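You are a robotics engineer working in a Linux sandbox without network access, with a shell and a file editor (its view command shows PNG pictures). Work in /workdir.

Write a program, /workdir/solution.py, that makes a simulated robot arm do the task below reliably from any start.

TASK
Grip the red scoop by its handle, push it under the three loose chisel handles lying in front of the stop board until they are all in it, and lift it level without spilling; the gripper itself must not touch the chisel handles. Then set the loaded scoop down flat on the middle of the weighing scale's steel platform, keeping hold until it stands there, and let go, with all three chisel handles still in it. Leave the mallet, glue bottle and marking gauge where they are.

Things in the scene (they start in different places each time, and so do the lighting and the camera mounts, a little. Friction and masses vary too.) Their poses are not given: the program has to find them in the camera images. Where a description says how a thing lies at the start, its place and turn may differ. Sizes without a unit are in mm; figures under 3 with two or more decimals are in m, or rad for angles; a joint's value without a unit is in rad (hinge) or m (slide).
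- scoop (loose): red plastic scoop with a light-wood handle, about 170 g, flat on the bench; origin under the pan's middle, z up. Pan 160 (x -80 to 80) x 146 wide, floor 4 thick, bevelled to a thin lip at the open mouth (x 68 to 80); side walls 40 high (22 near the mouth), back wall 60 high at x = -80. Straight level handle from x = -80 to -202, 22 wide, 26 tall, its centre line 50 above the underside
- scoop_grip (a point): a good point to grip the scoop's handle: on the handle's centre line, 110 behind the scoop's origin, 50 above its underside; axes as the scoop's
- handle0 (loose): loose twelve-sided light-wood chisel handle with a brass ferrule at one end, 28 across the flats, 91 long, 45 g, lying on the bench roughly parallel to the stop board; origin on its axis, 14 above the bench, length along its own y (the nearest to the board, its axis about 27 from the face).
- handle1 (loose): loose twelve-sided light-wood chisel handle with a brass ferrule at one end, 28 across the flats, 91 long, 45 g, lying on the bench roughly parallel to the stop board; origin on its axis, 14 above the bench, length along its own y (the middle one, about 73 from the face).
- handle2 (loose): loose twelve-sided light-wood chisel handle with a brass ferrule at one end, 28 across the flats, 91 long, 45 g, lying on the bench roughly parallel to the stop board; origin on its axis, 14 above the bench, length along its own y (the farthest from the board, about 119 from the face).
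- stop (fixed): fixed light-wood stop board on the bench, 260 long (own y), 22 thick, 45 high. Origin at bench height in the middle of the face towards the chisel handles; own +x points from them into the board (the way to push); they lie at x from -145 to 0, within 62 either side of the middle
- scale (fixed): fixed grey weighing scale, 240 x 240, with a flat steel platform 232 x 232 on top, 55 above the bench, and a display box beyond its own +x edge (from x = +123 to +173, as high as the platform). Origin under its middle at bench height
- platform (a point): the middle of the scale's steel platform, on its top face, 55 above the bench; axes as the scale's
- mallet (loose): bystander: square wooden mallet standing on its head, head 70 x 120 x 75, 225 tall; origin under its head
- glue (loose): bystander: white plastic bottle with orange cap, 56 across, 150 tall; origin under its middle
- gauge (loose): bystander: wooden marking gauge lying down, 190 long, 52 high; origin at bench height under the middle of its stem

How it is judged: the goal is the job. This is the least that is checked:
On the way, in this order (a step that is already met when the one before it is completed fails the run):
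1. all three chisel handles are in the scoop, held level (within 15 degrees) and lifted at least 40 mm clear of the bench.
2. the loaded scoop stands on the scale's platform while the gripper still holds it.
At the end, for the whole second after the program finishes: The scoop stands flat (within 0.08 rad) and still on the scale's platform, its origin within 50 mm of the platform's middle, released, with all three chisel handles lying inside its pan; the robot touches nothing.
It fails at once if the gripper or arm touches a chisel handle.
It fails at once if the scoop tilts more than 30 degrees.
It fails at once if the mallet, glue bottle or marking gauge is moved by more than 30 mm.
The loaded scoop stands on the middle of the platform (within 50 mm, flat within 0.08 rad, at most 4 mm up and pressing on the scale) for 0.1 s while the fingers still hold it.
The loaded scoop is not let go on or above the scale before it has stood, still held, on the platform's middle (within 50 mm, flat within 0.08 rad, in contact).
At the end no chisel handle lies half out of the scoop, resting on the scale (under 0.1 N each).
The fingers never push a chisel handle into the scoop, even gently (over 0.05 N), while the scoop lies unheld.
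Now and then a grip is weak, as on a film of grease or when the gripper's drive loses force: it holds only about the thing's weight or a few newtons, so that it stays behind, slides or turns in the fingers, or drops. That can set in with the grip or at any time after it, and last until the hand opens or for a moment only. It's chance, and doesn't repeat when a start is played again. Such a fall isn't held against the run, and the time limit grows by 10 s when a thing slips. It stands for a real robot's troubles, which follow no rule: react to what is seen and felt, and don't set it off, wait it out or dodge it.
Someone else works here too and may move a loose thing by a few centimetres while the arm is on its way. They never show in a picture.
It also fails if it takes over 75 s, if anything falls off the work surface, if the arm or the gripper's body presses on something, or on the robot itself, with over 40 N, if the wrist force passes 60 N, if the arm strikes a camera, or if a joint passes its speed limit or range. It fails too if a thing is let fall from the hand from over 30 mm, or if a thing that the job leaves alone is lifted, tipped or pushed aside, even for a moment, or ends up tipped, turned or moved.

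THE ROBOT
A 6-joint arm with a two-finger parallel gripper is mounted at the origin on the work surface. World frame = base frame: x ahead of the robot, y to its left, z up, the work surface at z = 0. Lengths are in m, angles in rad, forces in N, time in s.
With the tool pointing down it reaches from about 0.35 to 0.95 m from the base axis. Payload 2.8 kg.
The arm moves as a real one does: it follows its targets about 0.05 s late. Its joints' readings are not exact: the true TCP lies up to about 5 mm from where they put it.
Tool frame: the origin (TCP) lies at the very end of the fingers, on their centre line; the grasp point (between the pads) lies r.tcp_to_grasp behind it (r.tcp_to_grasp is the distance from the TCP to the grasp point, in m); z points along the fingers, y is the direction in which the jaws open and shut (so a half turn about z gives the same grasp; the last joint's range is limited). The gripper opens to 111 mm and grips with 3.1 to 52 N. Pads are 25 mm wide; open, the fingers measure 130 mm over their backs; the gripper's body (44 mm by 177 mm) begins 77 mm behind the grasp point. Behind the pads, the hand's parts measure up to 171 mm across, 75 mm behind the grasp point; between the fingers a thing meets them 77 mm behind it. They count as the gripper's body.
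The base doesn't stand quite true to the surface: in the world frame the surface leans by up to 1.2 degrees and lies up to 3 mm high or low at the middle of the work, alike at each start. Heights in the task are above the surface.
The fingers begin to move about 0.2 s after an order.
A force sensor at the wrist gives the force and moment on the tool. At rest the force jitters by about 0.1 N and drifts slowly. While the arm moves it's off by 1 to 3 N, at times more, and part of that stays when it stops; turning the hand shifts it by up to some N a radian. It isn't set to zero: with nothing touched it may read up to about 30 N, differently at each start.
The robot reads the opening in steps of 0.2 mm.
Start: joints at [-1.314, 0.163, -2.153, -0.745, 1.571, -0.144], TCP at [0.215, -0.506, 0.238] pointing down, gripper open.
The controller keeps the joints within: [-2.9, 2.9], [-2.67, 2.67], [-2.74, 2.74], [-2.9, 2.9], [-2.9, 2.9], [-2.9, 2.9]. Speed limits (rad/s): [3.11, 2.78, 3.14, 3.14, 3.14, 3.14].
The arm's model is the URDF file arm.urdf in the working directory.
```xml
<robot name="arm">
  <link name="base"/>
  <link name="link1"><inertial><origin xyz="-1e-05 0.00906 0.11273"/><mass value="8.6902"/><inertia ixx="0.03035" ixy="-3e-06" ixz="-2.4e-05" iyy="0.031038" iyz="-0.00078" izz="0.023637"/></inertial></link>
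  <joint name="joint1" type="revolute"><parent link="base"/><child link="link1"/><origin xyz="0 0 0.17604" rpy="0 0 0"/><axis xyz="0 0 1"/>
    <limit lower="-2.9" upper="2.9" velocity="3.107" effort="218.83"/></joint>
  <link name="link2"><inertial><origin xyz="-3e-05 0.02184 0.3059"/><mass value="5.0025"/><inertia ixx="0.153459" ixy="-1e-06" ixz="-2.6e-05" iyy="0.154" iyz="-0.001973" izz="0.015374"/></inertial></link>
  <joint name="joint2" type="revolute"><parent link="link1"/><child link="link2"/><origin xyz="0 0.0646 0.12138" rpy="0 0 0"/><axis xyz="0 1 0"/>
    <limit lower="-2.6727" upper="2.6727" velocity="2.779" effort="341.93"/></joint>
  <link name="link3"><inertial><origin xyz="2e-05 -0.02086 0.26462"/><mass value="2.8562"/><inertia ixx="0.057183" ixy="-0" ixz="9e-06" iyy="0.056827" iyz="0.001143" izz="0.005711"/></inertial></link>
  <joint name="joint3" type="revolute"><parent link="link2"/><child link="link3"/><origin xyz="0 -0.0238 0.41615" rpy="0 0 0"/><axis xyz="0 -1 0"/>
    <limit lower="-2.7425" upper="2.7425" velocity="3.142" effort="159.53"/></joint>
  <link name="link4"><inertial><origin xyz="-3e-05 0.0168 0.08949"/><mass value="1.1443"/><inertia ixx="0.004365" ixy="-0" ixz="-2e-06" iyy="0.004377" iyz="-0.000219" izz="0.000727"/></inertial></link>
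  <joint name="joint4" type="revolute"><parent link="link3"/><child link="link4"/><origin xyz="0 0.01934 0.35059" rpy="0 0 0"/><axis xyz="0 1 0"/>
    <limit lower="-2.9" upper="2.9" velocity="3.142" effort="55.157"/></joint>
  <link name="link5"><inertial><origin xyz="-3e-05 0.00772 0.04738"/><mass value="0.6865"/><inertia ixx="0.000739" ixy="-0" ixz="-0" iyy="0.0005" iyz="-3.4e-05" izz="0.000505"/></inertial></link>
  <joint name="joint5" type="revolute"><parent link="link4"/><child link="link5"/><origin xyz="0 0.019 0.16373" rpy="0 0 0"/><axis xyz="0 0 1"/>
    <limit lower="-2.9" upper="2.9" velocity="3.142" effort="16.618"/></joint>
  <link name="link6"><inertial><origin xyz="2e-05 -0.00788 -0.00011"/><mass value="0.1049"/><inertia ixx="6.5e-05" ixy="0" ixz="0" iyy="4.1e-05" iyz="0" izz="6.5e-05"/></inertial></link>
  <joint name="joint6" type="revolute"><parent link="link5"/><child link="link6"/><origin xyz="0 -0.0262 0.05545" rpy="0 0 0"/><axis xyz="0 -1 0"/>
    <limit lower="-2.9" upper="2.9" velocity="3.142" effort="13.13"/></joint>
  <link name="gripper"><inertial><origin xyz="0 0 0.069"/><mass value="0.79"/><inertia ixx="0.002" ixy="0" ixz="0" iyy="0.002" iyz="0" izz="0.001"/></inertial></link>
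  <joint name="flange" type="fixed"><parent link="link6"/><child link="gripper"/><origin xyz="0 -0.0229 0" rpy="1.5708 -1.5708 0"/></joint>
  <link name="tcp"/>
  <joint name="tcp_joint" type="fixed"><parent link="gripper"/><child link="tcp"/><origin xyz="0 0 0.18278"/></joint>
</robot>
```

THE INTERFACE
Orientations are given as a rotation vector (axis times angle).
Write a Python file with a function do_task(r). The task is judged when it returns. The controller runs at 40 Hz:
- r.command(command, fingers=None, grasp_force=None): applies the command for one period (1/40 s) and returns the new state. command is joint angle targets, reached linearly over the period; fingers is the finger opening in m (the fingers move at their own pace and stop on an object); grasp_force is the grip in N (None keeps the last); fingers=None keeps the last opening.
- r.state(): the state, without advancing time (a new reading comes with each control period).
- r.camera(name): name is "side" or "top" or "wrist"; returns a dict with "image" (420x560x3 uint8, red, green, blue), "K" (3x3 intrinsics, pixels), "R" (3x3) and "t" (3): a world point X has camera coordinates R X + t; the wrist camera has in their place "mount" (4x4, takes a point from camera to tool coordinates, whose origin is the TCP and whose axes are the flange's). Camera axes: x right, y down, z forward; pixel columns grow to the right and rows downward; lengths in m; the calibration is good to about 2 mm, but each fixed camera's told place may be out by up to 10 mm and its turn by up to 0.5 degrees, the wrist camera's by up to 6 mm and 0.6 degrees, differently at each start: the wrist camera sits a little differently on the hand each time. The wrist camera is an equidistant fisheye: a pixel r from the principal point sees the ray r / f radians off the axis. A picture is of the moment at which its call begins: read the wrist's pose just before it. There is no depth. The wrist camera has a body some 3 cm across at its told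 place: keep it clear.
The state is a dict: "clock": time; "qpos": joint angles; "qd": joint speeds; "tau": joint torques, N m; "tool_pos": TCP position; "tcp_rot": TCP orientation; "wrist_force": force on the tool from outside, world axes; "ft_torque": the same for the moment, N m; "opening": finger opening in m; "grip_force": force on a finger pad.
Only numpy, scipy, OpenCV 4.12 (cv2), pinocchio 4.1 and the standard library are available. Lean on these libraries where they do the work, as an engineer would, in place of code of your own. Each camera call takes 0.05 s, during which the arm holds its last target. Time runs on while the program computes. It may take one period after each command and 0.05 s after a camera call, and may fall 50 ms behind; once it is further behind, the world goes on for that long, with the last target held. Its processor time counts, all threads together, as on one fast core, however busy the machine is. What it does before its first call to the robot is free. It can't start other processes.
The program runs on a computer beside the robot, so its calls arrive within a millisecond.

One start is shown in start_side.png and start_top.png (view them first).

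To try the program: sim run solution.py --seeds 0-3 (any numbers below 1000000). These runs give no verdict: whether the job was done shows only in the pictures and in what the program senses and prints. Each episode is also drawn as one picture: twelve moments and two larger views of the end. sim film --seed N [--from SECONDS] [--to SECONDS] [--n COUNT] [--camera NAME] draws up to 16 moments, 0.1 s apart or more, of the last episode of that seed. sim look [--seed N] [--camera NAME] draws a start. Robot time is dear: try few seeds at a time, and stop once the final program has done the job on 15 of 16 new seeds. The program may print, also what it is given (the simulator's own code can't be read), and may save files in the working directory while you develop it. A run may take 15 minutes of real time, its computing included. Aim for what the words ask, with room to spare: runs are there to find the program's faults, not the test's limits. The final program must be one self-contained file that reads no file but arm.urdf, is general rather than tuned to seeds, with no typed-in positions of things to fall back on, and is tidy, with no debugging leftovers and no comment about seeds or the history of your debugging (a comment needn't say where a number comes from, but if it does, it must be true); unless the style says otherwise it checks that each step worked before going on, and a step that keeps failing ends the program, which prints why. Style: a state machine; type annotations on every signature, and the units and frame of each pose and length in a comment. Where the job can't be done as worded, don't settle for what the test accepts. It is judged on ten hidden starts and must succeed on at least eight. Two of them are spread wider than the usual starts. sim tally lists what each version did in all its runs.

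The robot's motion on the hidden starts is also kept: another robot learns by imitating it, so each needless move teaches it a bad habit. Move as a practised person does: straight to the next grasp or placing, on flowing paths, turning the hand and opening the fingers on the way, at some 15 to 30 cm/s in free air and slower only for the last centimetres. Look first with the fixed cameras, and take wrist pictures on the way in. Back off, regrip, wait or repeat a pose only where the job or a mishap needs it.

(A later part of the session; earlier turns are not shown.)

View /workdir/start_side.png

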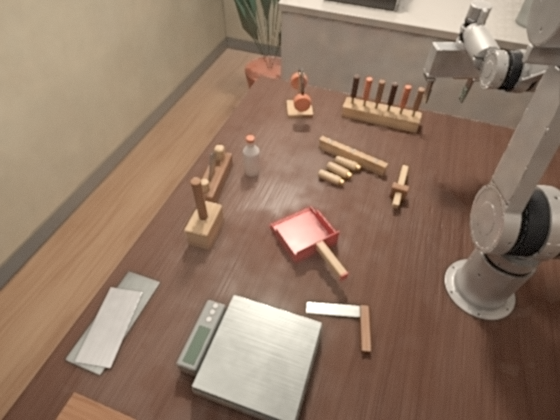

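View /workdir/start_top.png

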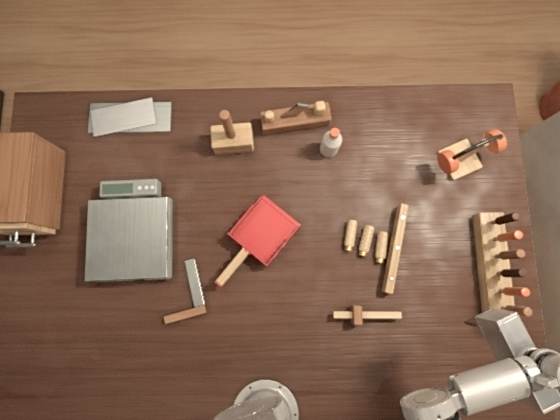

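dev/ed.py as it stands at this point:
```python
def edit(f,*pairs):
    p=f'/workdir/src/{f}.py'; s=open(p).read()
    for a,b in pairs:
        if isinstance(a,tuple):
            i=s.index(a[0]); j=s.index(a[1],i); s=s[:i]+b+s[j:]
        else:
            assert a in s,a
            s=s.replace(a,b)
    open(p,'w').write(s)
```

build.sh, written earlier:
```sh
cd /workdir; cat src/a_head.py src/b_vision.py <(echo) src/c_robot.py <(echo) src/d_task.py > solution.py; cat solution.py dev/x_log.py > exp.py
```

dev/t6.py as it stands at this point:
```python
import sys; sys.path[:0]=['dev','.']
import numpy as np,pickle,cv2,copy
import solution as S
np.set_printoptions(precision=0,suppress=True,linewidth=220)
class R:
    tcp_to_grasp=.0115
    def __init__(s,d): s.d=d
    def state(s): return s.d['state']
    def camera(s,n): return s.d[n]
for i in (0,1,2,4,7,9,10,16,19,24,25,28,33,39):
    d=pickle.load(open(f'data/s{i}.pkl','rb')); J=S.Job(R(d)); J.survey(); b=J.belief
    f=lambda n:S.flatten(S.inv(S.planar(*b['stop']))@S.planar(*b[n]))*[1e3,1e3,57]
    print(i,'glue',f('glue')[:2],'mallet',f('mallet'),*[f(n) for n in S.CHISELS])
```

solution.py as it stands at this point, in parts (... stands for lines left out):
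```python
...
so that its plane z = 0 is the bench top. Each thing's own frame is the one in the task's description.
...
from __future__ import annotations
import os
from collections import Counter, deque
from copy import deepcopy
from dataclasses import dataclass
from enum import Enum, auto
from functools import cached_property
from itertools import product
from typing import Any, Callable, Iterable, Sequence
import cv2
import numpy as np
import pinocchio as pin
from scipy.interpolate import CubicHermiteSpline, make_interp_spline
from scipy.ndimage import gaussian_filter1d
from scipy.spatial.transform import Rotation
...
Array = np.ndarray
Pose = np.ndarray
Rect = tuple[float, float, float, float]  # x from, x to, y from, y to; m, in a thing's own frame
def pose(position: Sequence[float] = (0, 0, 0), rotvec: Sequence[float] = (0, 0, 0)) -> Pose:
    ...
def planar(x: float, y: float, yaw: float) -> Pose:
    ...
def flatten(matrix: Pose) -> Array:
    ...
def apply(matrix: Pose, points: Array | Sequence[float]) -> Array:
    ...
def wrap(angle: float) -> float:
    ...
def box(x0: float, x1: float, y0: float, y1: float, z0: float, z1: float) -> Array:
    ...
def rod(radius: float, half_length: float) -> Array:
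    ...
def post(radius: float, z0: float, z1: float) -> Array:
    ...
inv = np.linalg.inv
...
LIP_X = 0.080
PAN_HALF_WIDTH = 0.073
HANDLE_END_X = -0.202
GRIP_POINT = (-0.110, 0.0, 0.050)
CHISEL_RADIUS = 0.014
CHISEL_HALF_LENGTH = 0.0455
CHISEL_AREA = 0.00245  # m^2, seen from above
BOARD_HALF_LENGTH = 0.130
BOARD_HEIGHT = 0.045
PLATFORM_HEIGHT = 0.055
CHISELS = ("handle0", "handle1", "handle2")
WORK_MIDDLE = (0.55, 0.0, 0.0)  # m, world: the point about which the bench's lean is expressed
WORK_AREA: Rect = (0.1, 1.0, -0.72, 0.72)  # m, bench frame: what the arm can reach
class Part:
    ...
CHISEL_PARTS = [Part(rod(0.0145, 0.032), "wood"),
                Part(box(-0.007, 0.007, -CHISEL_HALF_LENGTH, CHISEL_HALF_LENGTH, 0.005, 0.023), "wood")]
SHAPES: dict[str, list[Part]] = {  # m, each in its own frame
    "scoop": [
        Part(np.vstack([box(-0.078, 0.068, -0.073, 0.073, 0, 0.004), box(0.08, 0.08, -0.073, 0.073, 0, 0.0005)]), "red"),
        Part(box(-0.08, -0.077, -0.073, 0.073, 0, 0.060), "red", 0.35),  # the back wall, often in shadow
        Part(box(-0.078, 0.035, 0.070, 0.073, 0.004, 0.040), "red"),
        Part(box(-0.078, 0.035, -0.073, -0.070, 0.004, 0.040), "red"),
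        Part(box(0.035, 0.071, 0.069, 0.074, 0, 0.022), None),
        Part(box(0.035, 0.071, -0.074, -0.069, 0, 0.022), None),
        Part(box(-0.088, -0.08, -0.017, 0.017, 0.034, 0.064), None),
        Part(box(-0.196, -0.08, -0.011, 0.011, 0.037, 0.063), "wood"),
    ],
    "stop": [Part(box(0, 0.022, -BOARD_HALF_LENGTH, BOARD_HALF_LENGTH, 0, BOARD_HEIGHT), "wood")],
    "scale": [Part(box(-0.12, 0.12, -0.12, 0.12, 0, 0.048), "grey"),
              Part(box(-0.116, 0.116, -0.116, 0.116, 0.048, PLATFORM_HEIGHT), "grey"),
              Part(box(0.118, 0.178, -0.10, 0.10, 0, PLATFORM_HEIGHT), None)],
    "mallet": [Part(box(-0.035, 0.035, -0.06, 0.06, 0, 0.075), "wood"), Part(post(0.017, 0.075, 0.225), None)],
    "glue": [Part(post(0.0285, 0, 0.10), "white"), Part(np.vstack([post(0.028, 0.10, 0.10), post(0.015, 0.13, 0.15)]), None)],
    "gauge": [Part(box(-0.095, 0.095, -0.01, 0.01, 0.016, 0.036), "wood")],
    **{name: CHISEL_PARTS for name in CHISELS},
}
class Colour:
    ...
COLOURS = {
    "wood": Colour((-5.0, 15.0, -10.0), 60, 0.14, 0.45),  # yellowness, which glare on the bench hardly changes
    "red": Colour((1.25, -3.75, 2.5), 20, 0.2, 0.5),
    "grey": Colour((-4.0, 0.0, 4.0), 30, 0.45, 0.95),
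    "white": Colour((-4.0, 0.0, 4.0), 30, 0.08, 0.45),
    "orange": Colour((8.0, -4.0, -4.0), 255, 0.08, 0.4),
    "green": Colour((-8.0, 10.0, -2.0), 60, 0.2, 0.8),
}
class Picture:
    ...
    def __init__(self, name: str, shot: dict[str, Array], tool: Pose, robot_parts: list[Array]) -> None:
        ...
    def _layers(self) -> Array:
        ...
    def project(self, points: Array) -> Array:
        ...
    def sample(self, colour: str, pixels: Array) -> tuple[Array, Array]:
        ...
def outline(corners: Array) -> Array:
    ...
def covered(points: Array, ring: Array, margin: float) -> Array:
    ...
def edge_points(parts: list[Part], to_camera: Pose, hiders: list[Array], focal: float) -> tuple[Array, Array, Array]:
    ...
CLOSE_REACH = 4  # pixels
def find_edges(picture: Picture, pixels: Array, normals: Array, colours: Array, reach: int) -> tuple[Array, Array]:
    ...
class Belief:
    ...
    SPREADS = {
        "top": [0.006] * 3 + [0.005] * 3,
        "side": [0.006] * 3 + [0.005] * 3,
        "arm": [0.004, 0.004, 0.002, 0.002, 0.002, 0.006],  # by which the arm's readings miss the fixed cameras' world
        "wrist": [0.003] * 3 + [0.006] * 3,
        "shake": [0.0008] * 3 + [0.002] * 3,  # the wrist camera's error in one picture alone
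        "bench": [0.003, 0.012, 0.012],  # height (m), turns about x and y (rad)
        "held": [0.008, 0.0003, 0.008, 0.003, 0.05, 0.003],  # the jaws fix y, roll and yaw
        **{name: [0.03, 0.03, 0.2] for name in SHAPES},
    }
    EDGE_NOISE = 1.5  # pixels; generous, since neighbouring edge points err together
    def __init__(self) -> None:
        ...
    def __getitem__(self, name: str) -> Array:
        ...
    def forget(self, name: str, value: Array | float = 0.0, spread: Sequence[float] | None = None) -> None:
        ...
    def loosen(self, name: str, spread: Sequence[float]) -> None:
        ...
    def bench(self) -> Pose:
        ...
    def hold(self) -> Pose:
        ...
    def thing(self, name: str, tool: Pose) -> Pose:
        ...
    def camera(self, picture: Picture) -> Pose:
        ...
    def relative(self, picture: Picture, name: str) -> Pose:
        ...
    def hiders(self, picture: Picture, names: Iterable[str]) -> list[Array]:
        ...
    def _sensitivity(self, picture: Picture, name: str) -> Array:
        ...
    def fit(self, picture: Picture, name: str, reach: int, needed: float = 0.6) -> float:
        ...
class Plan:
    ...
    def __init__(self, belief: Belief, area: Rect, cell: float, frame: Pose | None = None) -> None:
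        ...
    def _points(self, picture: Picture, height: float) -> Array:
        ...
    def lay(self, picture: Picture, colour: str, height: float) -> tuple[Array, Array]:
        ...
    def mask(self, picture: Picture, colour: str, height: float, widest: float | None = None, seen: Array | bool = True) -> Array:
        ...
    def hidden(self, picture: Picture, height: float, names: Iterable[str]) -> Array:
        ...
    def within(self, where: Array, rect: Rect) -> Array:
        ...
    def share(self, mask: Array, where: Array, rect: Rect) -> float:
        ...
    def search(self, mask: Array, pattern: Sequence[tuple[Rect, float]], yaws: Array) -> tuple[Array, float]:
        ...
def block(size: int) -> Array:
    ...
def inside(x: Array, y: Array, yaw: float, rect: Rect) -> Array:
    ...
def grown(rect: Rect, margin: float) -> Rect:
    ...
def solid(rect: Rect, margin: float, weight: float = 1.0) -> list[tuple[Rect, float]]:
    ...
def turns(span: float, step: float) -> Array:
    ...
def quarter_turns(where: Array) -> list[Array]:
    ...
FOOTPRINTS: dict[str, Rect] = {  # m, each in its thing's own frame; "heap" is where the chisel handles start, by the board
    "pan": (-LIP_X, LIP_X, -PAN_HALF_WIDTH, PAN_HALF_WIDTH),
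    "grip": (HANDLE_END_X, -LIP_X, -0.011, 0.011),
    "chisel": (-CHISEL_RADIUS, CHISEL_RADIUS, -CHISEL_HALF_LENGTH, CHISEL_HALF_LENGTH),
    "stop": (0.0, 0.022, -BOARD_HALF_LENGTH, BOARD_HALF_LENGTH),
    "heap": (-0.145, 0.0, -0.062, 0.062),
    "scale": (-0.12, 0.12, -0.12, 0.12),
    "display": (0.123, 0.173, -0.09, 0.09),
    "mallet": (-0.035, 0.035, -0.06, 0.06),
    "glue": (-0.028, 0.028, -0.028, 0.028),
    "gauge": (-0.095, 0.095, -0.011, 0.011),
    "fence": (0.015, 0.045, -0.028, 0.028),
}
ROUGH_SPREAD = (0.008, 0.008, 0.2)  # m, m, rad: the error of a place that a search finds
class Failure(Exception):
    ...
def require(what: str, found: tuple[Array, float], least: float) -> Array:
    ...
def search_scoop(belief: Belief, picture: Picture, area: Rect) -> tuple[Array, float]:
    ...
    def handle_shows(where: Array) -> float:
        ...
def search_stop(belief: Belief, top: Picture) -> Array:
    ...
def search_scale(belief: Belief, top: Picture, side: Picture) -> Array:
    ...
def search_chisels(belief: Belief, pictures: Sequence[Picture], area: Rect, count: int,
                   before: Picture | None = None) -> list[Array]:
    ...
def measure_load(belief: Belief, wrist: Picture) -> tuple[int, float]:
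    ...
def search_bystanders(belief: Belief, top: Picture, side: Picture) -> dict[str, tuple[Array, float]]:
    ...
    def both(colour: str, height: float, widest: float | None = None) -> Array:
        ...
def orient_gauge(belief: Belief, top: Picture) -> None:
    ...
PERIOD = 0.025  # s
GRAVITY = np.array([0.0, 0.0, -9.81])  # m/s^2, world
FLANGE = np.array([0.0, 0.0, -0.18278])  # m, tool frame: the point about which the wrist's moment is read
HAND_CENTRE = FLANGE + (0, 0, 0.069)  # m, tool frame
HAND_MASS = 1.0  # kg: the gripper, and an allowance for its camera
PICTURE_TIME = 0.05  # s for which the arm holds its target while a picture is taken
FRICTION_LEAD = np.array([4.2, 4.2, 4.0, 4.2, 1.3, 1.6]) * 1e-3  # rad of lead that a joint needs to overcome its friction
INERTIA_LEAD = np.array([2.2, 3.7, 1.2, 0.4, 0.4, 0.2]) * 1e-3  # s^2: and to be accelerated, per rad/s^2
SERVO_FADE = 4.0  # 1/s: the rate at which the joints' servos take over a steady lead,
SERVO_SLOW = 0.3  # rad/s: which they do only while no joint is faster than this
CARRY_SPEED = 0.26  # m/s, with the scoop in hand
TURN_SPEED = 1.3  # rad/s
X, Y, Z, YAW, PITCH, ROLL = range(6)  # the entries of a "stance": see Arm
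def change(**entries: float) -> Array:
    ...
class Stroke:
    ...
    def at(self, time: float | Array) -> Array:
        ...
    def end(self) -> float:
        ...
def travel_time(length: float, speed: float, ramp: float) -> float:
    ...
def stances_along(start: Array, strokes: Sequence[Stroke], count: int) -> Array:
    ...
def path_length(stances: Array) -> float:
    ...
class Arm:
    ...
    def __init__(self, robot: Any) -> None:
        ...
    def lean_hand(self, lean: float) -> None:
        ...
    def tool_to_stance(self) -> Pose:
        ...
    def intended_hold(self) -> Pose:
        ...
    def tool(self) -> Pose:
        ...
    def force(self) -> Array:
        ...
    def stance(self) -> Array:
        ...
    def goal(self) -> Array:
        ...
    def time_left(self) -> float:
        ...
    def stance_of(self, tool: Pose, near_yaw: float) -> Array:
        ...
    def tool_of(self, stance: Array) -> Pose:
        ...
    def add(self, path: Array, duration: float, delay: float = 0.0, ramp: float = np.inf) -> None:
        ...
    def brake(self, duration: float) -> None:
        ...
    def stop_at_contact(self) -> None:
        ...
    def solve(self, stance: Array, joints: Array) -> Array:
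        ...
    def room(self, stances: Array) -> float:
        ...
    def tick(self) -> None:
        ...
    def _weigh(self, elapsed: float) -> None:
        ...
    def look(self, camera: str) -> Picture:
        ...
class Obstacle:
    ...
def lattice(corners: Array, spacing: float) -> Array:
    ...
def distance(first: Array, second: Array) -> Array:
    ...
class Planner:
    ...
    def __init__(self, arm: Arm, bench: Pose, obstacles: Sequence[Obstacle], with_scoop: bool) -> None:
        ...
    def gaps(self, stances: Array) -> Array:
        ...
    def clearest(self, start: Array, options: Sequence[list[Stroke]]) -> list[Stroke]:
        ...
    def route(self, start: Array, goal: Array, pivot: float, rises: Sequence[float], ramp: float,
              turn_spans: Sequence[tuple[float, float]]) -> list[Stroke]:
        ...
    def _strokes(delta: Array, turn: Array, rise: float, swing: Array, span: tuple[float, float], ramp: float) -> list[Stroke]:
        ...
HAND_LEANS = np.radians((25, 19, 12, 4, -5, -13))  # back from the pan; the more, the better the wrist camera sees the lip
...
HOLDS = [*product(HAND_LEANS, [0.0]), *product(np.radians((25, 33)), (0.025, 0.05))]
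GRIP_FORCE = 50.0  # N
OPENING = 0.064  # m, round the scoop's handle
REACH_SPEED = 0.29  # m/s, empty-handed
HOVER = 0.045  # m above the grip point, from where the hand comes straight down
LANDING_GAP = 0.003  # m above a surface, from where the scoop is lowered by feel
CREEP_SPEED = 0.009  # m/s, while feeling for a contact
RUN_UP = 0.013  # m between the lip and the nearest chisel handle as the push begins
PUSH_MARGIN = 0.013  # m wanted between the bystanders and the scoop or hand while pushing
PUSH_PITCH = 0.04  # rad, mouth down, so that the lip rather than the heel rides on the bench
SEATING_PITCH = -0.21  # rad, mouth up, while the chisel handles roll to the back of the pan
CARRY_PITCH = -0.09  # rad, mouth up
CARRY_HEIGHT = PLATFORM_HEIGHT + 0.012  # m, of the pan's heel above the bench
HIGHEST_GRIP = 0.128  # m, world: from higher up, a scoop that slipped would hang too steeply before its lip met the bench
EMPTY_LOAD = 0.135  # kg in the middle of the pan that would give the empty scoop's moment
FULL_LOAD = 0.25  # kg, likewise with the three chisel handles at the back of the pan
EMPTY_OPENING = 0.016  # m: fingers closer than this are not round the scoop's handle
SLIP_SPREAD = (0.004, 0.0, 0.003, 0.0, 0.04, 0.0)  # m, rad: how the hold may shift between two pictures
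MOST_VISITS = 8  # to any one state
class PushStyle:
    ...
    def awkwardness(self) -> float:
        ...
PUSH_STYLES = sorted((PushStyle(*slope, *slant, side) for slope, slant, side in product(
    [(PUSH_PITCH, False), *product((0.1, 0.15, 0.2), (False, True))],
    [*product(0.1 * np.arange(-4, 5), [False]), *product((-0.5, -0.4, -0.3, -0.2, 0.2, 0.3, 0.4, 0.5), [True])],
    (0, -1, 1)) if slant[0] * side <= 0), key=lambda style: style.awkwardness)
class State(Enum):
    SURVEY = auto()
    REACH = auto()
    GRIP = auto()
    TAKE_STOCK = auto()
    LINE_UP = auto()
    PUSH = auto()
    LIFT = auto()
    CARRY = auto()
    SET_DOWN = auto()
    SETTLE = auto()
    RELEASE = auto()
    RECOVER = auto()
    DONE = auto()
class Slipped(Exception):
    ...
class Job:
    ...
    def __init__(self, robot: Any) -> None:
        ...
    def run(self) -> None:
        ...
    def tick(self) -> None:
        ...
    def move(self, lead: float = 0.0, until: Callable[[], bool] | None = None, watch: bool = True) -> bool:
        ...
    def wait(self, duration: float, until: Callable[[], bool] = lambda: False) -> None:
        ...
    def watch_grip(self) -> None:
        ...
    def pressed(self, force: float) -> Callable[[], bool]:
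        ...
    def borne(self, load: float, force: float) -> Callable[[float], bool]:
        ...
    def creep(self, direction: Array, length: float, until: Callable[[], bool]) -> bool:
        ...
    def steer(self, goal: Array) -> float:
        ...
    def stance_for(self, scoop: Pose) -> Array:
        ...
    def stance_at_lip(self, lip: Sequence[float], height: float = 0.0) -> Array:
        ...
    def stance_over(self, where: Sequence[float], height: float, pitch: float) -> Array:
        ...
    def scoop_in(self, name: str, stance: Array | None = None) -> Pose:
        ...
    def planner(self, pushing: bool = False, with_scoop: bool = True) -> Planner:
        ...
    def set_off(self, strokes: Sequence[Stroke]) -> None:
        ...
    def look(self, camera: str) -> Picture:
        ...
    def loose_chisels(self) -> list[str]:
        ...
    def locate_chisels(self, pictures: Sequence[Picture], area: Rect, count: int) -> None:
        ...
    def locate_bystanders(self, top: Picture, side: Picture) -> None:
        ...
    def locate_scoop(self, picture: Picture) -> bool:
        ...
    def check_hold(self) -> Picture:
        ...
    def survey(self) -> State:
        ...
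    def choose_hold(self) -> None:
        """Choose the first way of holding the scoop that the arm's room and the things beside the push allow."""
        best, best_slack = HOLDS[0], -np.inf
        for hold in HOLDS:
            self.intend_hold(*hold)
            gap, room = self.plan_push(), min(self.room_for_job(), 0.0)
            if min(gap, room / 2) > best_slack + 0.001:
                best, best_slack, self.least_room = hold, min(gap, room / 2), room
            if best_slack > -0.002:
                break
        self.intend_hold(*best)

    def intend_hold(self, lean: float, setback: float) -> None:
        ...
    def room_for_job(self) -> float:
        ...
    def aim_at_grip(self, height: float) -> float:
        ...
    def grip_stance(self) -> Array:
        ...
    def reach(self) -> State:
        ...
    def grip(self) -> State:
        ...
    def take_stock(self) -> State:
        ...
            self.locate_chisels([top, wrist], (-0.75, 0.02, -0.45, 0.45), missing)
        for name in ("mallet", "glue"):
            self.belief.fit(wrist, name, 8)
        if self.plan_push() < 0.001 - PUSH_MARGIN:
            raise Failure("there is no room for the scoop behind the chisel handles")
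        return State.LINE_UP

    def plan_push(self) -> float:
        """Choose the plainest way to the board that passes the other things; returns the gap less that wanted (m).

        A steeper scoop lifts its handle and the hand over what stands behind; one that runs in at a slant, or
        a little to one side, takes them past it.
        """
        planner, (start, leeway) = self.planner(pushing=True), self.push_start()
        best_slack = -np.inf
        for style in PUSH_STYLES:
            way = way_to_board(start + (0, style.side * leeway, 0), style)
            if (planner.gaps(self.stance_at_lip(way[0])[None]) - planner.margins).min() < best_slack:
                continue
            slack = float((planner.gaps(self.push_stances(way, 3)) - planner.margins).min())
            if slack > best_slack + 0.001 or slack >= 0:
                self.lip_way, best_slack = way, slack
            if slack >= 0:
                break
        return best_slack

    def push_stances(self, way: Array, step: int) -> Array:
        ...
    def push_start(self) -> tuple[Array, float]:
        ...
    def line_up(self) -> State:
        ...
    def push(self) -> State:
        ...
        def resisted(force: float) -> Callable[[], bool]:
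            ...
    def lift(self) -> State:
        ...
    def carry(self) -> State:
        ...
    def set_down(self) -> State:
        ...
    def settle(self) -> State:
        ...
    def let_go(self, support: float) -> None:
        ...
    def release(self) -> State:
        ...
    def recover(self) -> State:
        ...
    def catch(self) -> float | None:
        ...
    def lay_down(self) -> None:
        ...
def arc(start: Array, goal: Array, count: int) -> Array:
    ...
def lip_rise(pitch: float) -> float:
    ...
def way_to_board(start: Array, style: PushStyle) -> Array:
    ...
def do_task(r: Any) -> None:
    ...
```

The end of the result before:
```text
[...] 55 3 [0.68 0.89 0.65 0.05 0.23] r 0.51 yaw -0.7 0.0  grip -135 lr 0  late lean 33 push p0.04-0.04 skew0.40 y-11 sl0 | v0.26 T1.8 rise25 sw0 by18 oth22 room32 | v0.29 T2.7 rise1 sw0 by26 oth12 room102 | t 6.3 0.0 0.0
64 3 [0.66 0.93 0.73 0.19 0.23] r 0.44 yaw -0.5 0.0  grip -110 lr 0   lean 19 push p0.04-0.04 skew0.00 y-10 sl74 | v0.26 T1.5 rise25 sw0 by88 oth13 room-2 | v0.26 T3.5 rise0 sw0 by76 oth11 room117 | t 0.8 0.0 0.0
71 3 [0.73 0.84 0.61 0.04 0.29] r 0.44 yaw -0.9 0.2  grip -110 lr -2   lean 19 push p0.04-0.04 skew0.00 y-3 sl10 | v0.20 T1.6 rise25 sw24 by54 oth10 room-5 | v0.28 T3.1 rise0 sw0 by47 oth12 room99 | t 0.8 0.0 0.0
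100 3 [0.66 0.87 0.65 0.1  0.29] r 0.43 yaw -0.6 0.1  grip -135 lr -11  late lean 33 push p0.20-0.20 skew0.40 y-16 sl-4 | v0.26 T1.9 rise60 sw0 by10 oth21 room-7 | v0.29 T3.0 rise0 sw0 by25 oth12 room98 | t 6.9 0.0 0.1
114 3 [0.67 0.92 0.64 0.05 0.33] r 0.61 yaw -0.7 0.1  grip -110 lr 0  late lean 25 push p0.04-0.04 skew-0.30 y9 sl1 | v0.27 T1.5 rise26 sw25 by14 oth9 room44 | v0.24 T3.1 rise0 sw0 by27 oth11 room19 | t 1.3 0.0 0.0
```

```bash
cd /workdir && python - <<'E'
import sys
sys.path.insert(0,'dev')
from ed import edit
edit('d_task',
('''            gap, room = self.plan_push(), min(self.room_for_job(), 0.0)
''','''            gap, room = self.plan_push(best_slack), min(self.room_for_job(), 0.0)
'''),
('def plan_push(self) -> float:','def plan_push(self, to_beat: float = -np.inf) -> float:'),
('''        a little to one side, takes them past it.
''','''        a little to one side, takes them past it. Ways that cannot beat the result `to_beat` (m) are passed over.
'''),
(('''        best_slack = -np.inf
        for style in PUSH_STYLES''','''            if slack > best_slack + 0.001 or'''),'''        best_slack, useless = to_beat, set()
        for style in PUSH_STYLES:
            ending = (style.pitch if style.stays_steep else PUSH_PITCH, style.side, style.skew)
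            if ending in useless:
                continue
            way = way_to_board(start + (0, style.side * leeway, 0), style)
            first, *_, last = planner.gaps(self.push_stances(way, len(way))) - planner.margins
            if last.min() < best_slack:
                useless.add(ending)
            if min(first.min(), last.min()) < best_slack:
                continue
            slack = float((planner.gaps(self.push_stances(way, 2)) - planner.margins).min())
'''))
E
bash dev/build.sh; cat > /tmp/prof.py <<'E'
import sys; sys.path[:0]=['dev','.']
import numpy as np,pickle,cProfile,pstats
import solution as S
class R:
    tcp_to_grasp=.0115
    def __init__(s,d): s.d=d
    def state(s): return s.d['state']
    def camera(s,n): return s.d[n]
J=S.Job(R(pickle.load(open('data/s100.pkl','rb'))))
cProfile.run('J.survey()','/tmp/p'); pstats.Stats('/tmp/p').sort_stats('cumtime').print_stats(16); print(len(S.PUSH_STYLES))
E
OMP_NUM_THREADS=1 python /tmp/prof.py | tail -22; cat dev/show.py | head -20
```

```text
   List reduced from 394 to 16 due to restriction <16>

   ncalls  tottime  percall  cumtime  percall filename:lineno(function)
        1    0.000    0.000   10.243   10.243 {built-in method builtins.exec}
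        1    0.000    0.000   10.243   10.243 <string>:1(<module>)
        1    0.000    0.000   10.243   10.243 /workdir/solution.py:1313(survey)
        1    0.001    0.001    8.699    8.699 /workdir/solution.py:1330(choose_hold)
       10    0.108    0.011    8.566    0.857 /workdir/solution.py:1445(plan_push)
     1821    0.069    0.000    4.487    0.002 /workdir/solution.py:1470(push_stances)
    11022    0.291    0.000    4.374    0.000 /workdir/solution.py:1216(stance_at_lip)
    11032    0.151    0.000    3.416    0.000 /workdir/solution.py:1211(stance_for)
     1811    1.334    0.001    2.493    0.001 /workdir/solution.py:970(gaps)
     1520    0.235    0.000    1.421    0.001 /workdir/solution.py:1767(way_to_board)
   104750    0.651    0.000    1.404    0.000 /workdir/solution.py:34(pose)
    11043    0.229    0.000    1.351    0.000 /workdir/solution.py:816(stance_of)
    11043    0.120    0.000    0.961    0.000 /workdir/solution.py:786(intended_hold)
       16    0.055    0.003    0.806    0.050 /workdir/solution.py:361(fit)
    28976    0.635    0.000    0.644    0.000 /workdir/solution.py:945(distance)


245
import sys,pickle,glob,numpy as np,cv2,importlib
sys.path[:0]=['.','dev']
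open('dev/vis.py','w').write(''.join(open(f'src/{f}.py').read() for f in('a_head','b_vision','c_robot')))
import vis as S, draw
def load(fn=None):
    fn=fn or sorted(glob.glob('data/e_*.pkl'))[-1]
    log,pics=pickle.load(open(fn,'rb')); out=[]
    for p in pics:
        pic=object.__new__(S.Picture); pic.__dict__.update(p[1]); b=None
        if len(p)>3: b=object.__new__(S.Belief); b.__dict__.update(pickle.loads(p[3]))
        out.append((p[0],pic,p[2],b))
    return log,out
if __name__=='__main__':
    log,pics=load(sys.argv[1] if len(sys.argv)>1 else None); ims=[]
    for tag,pic,st,b in pics[2:]:
        im=draw.overlay(S,b,pic,pic.image,b.placed,1) if b else pic.image[...,::-1].copy()
        cv2.putText(im,'%s %.2f'%(tag,st['clock']),(5,410),0,.6,(0,255,0),2); ims.append(im)
    while len(ims)%4: ims.append(ims[0]*0)
    cv2.imwrite('pics/a.png',np.vstack([np.hstack(ims[k:k+4]) for k in range(0,len(ims),4)]))
```

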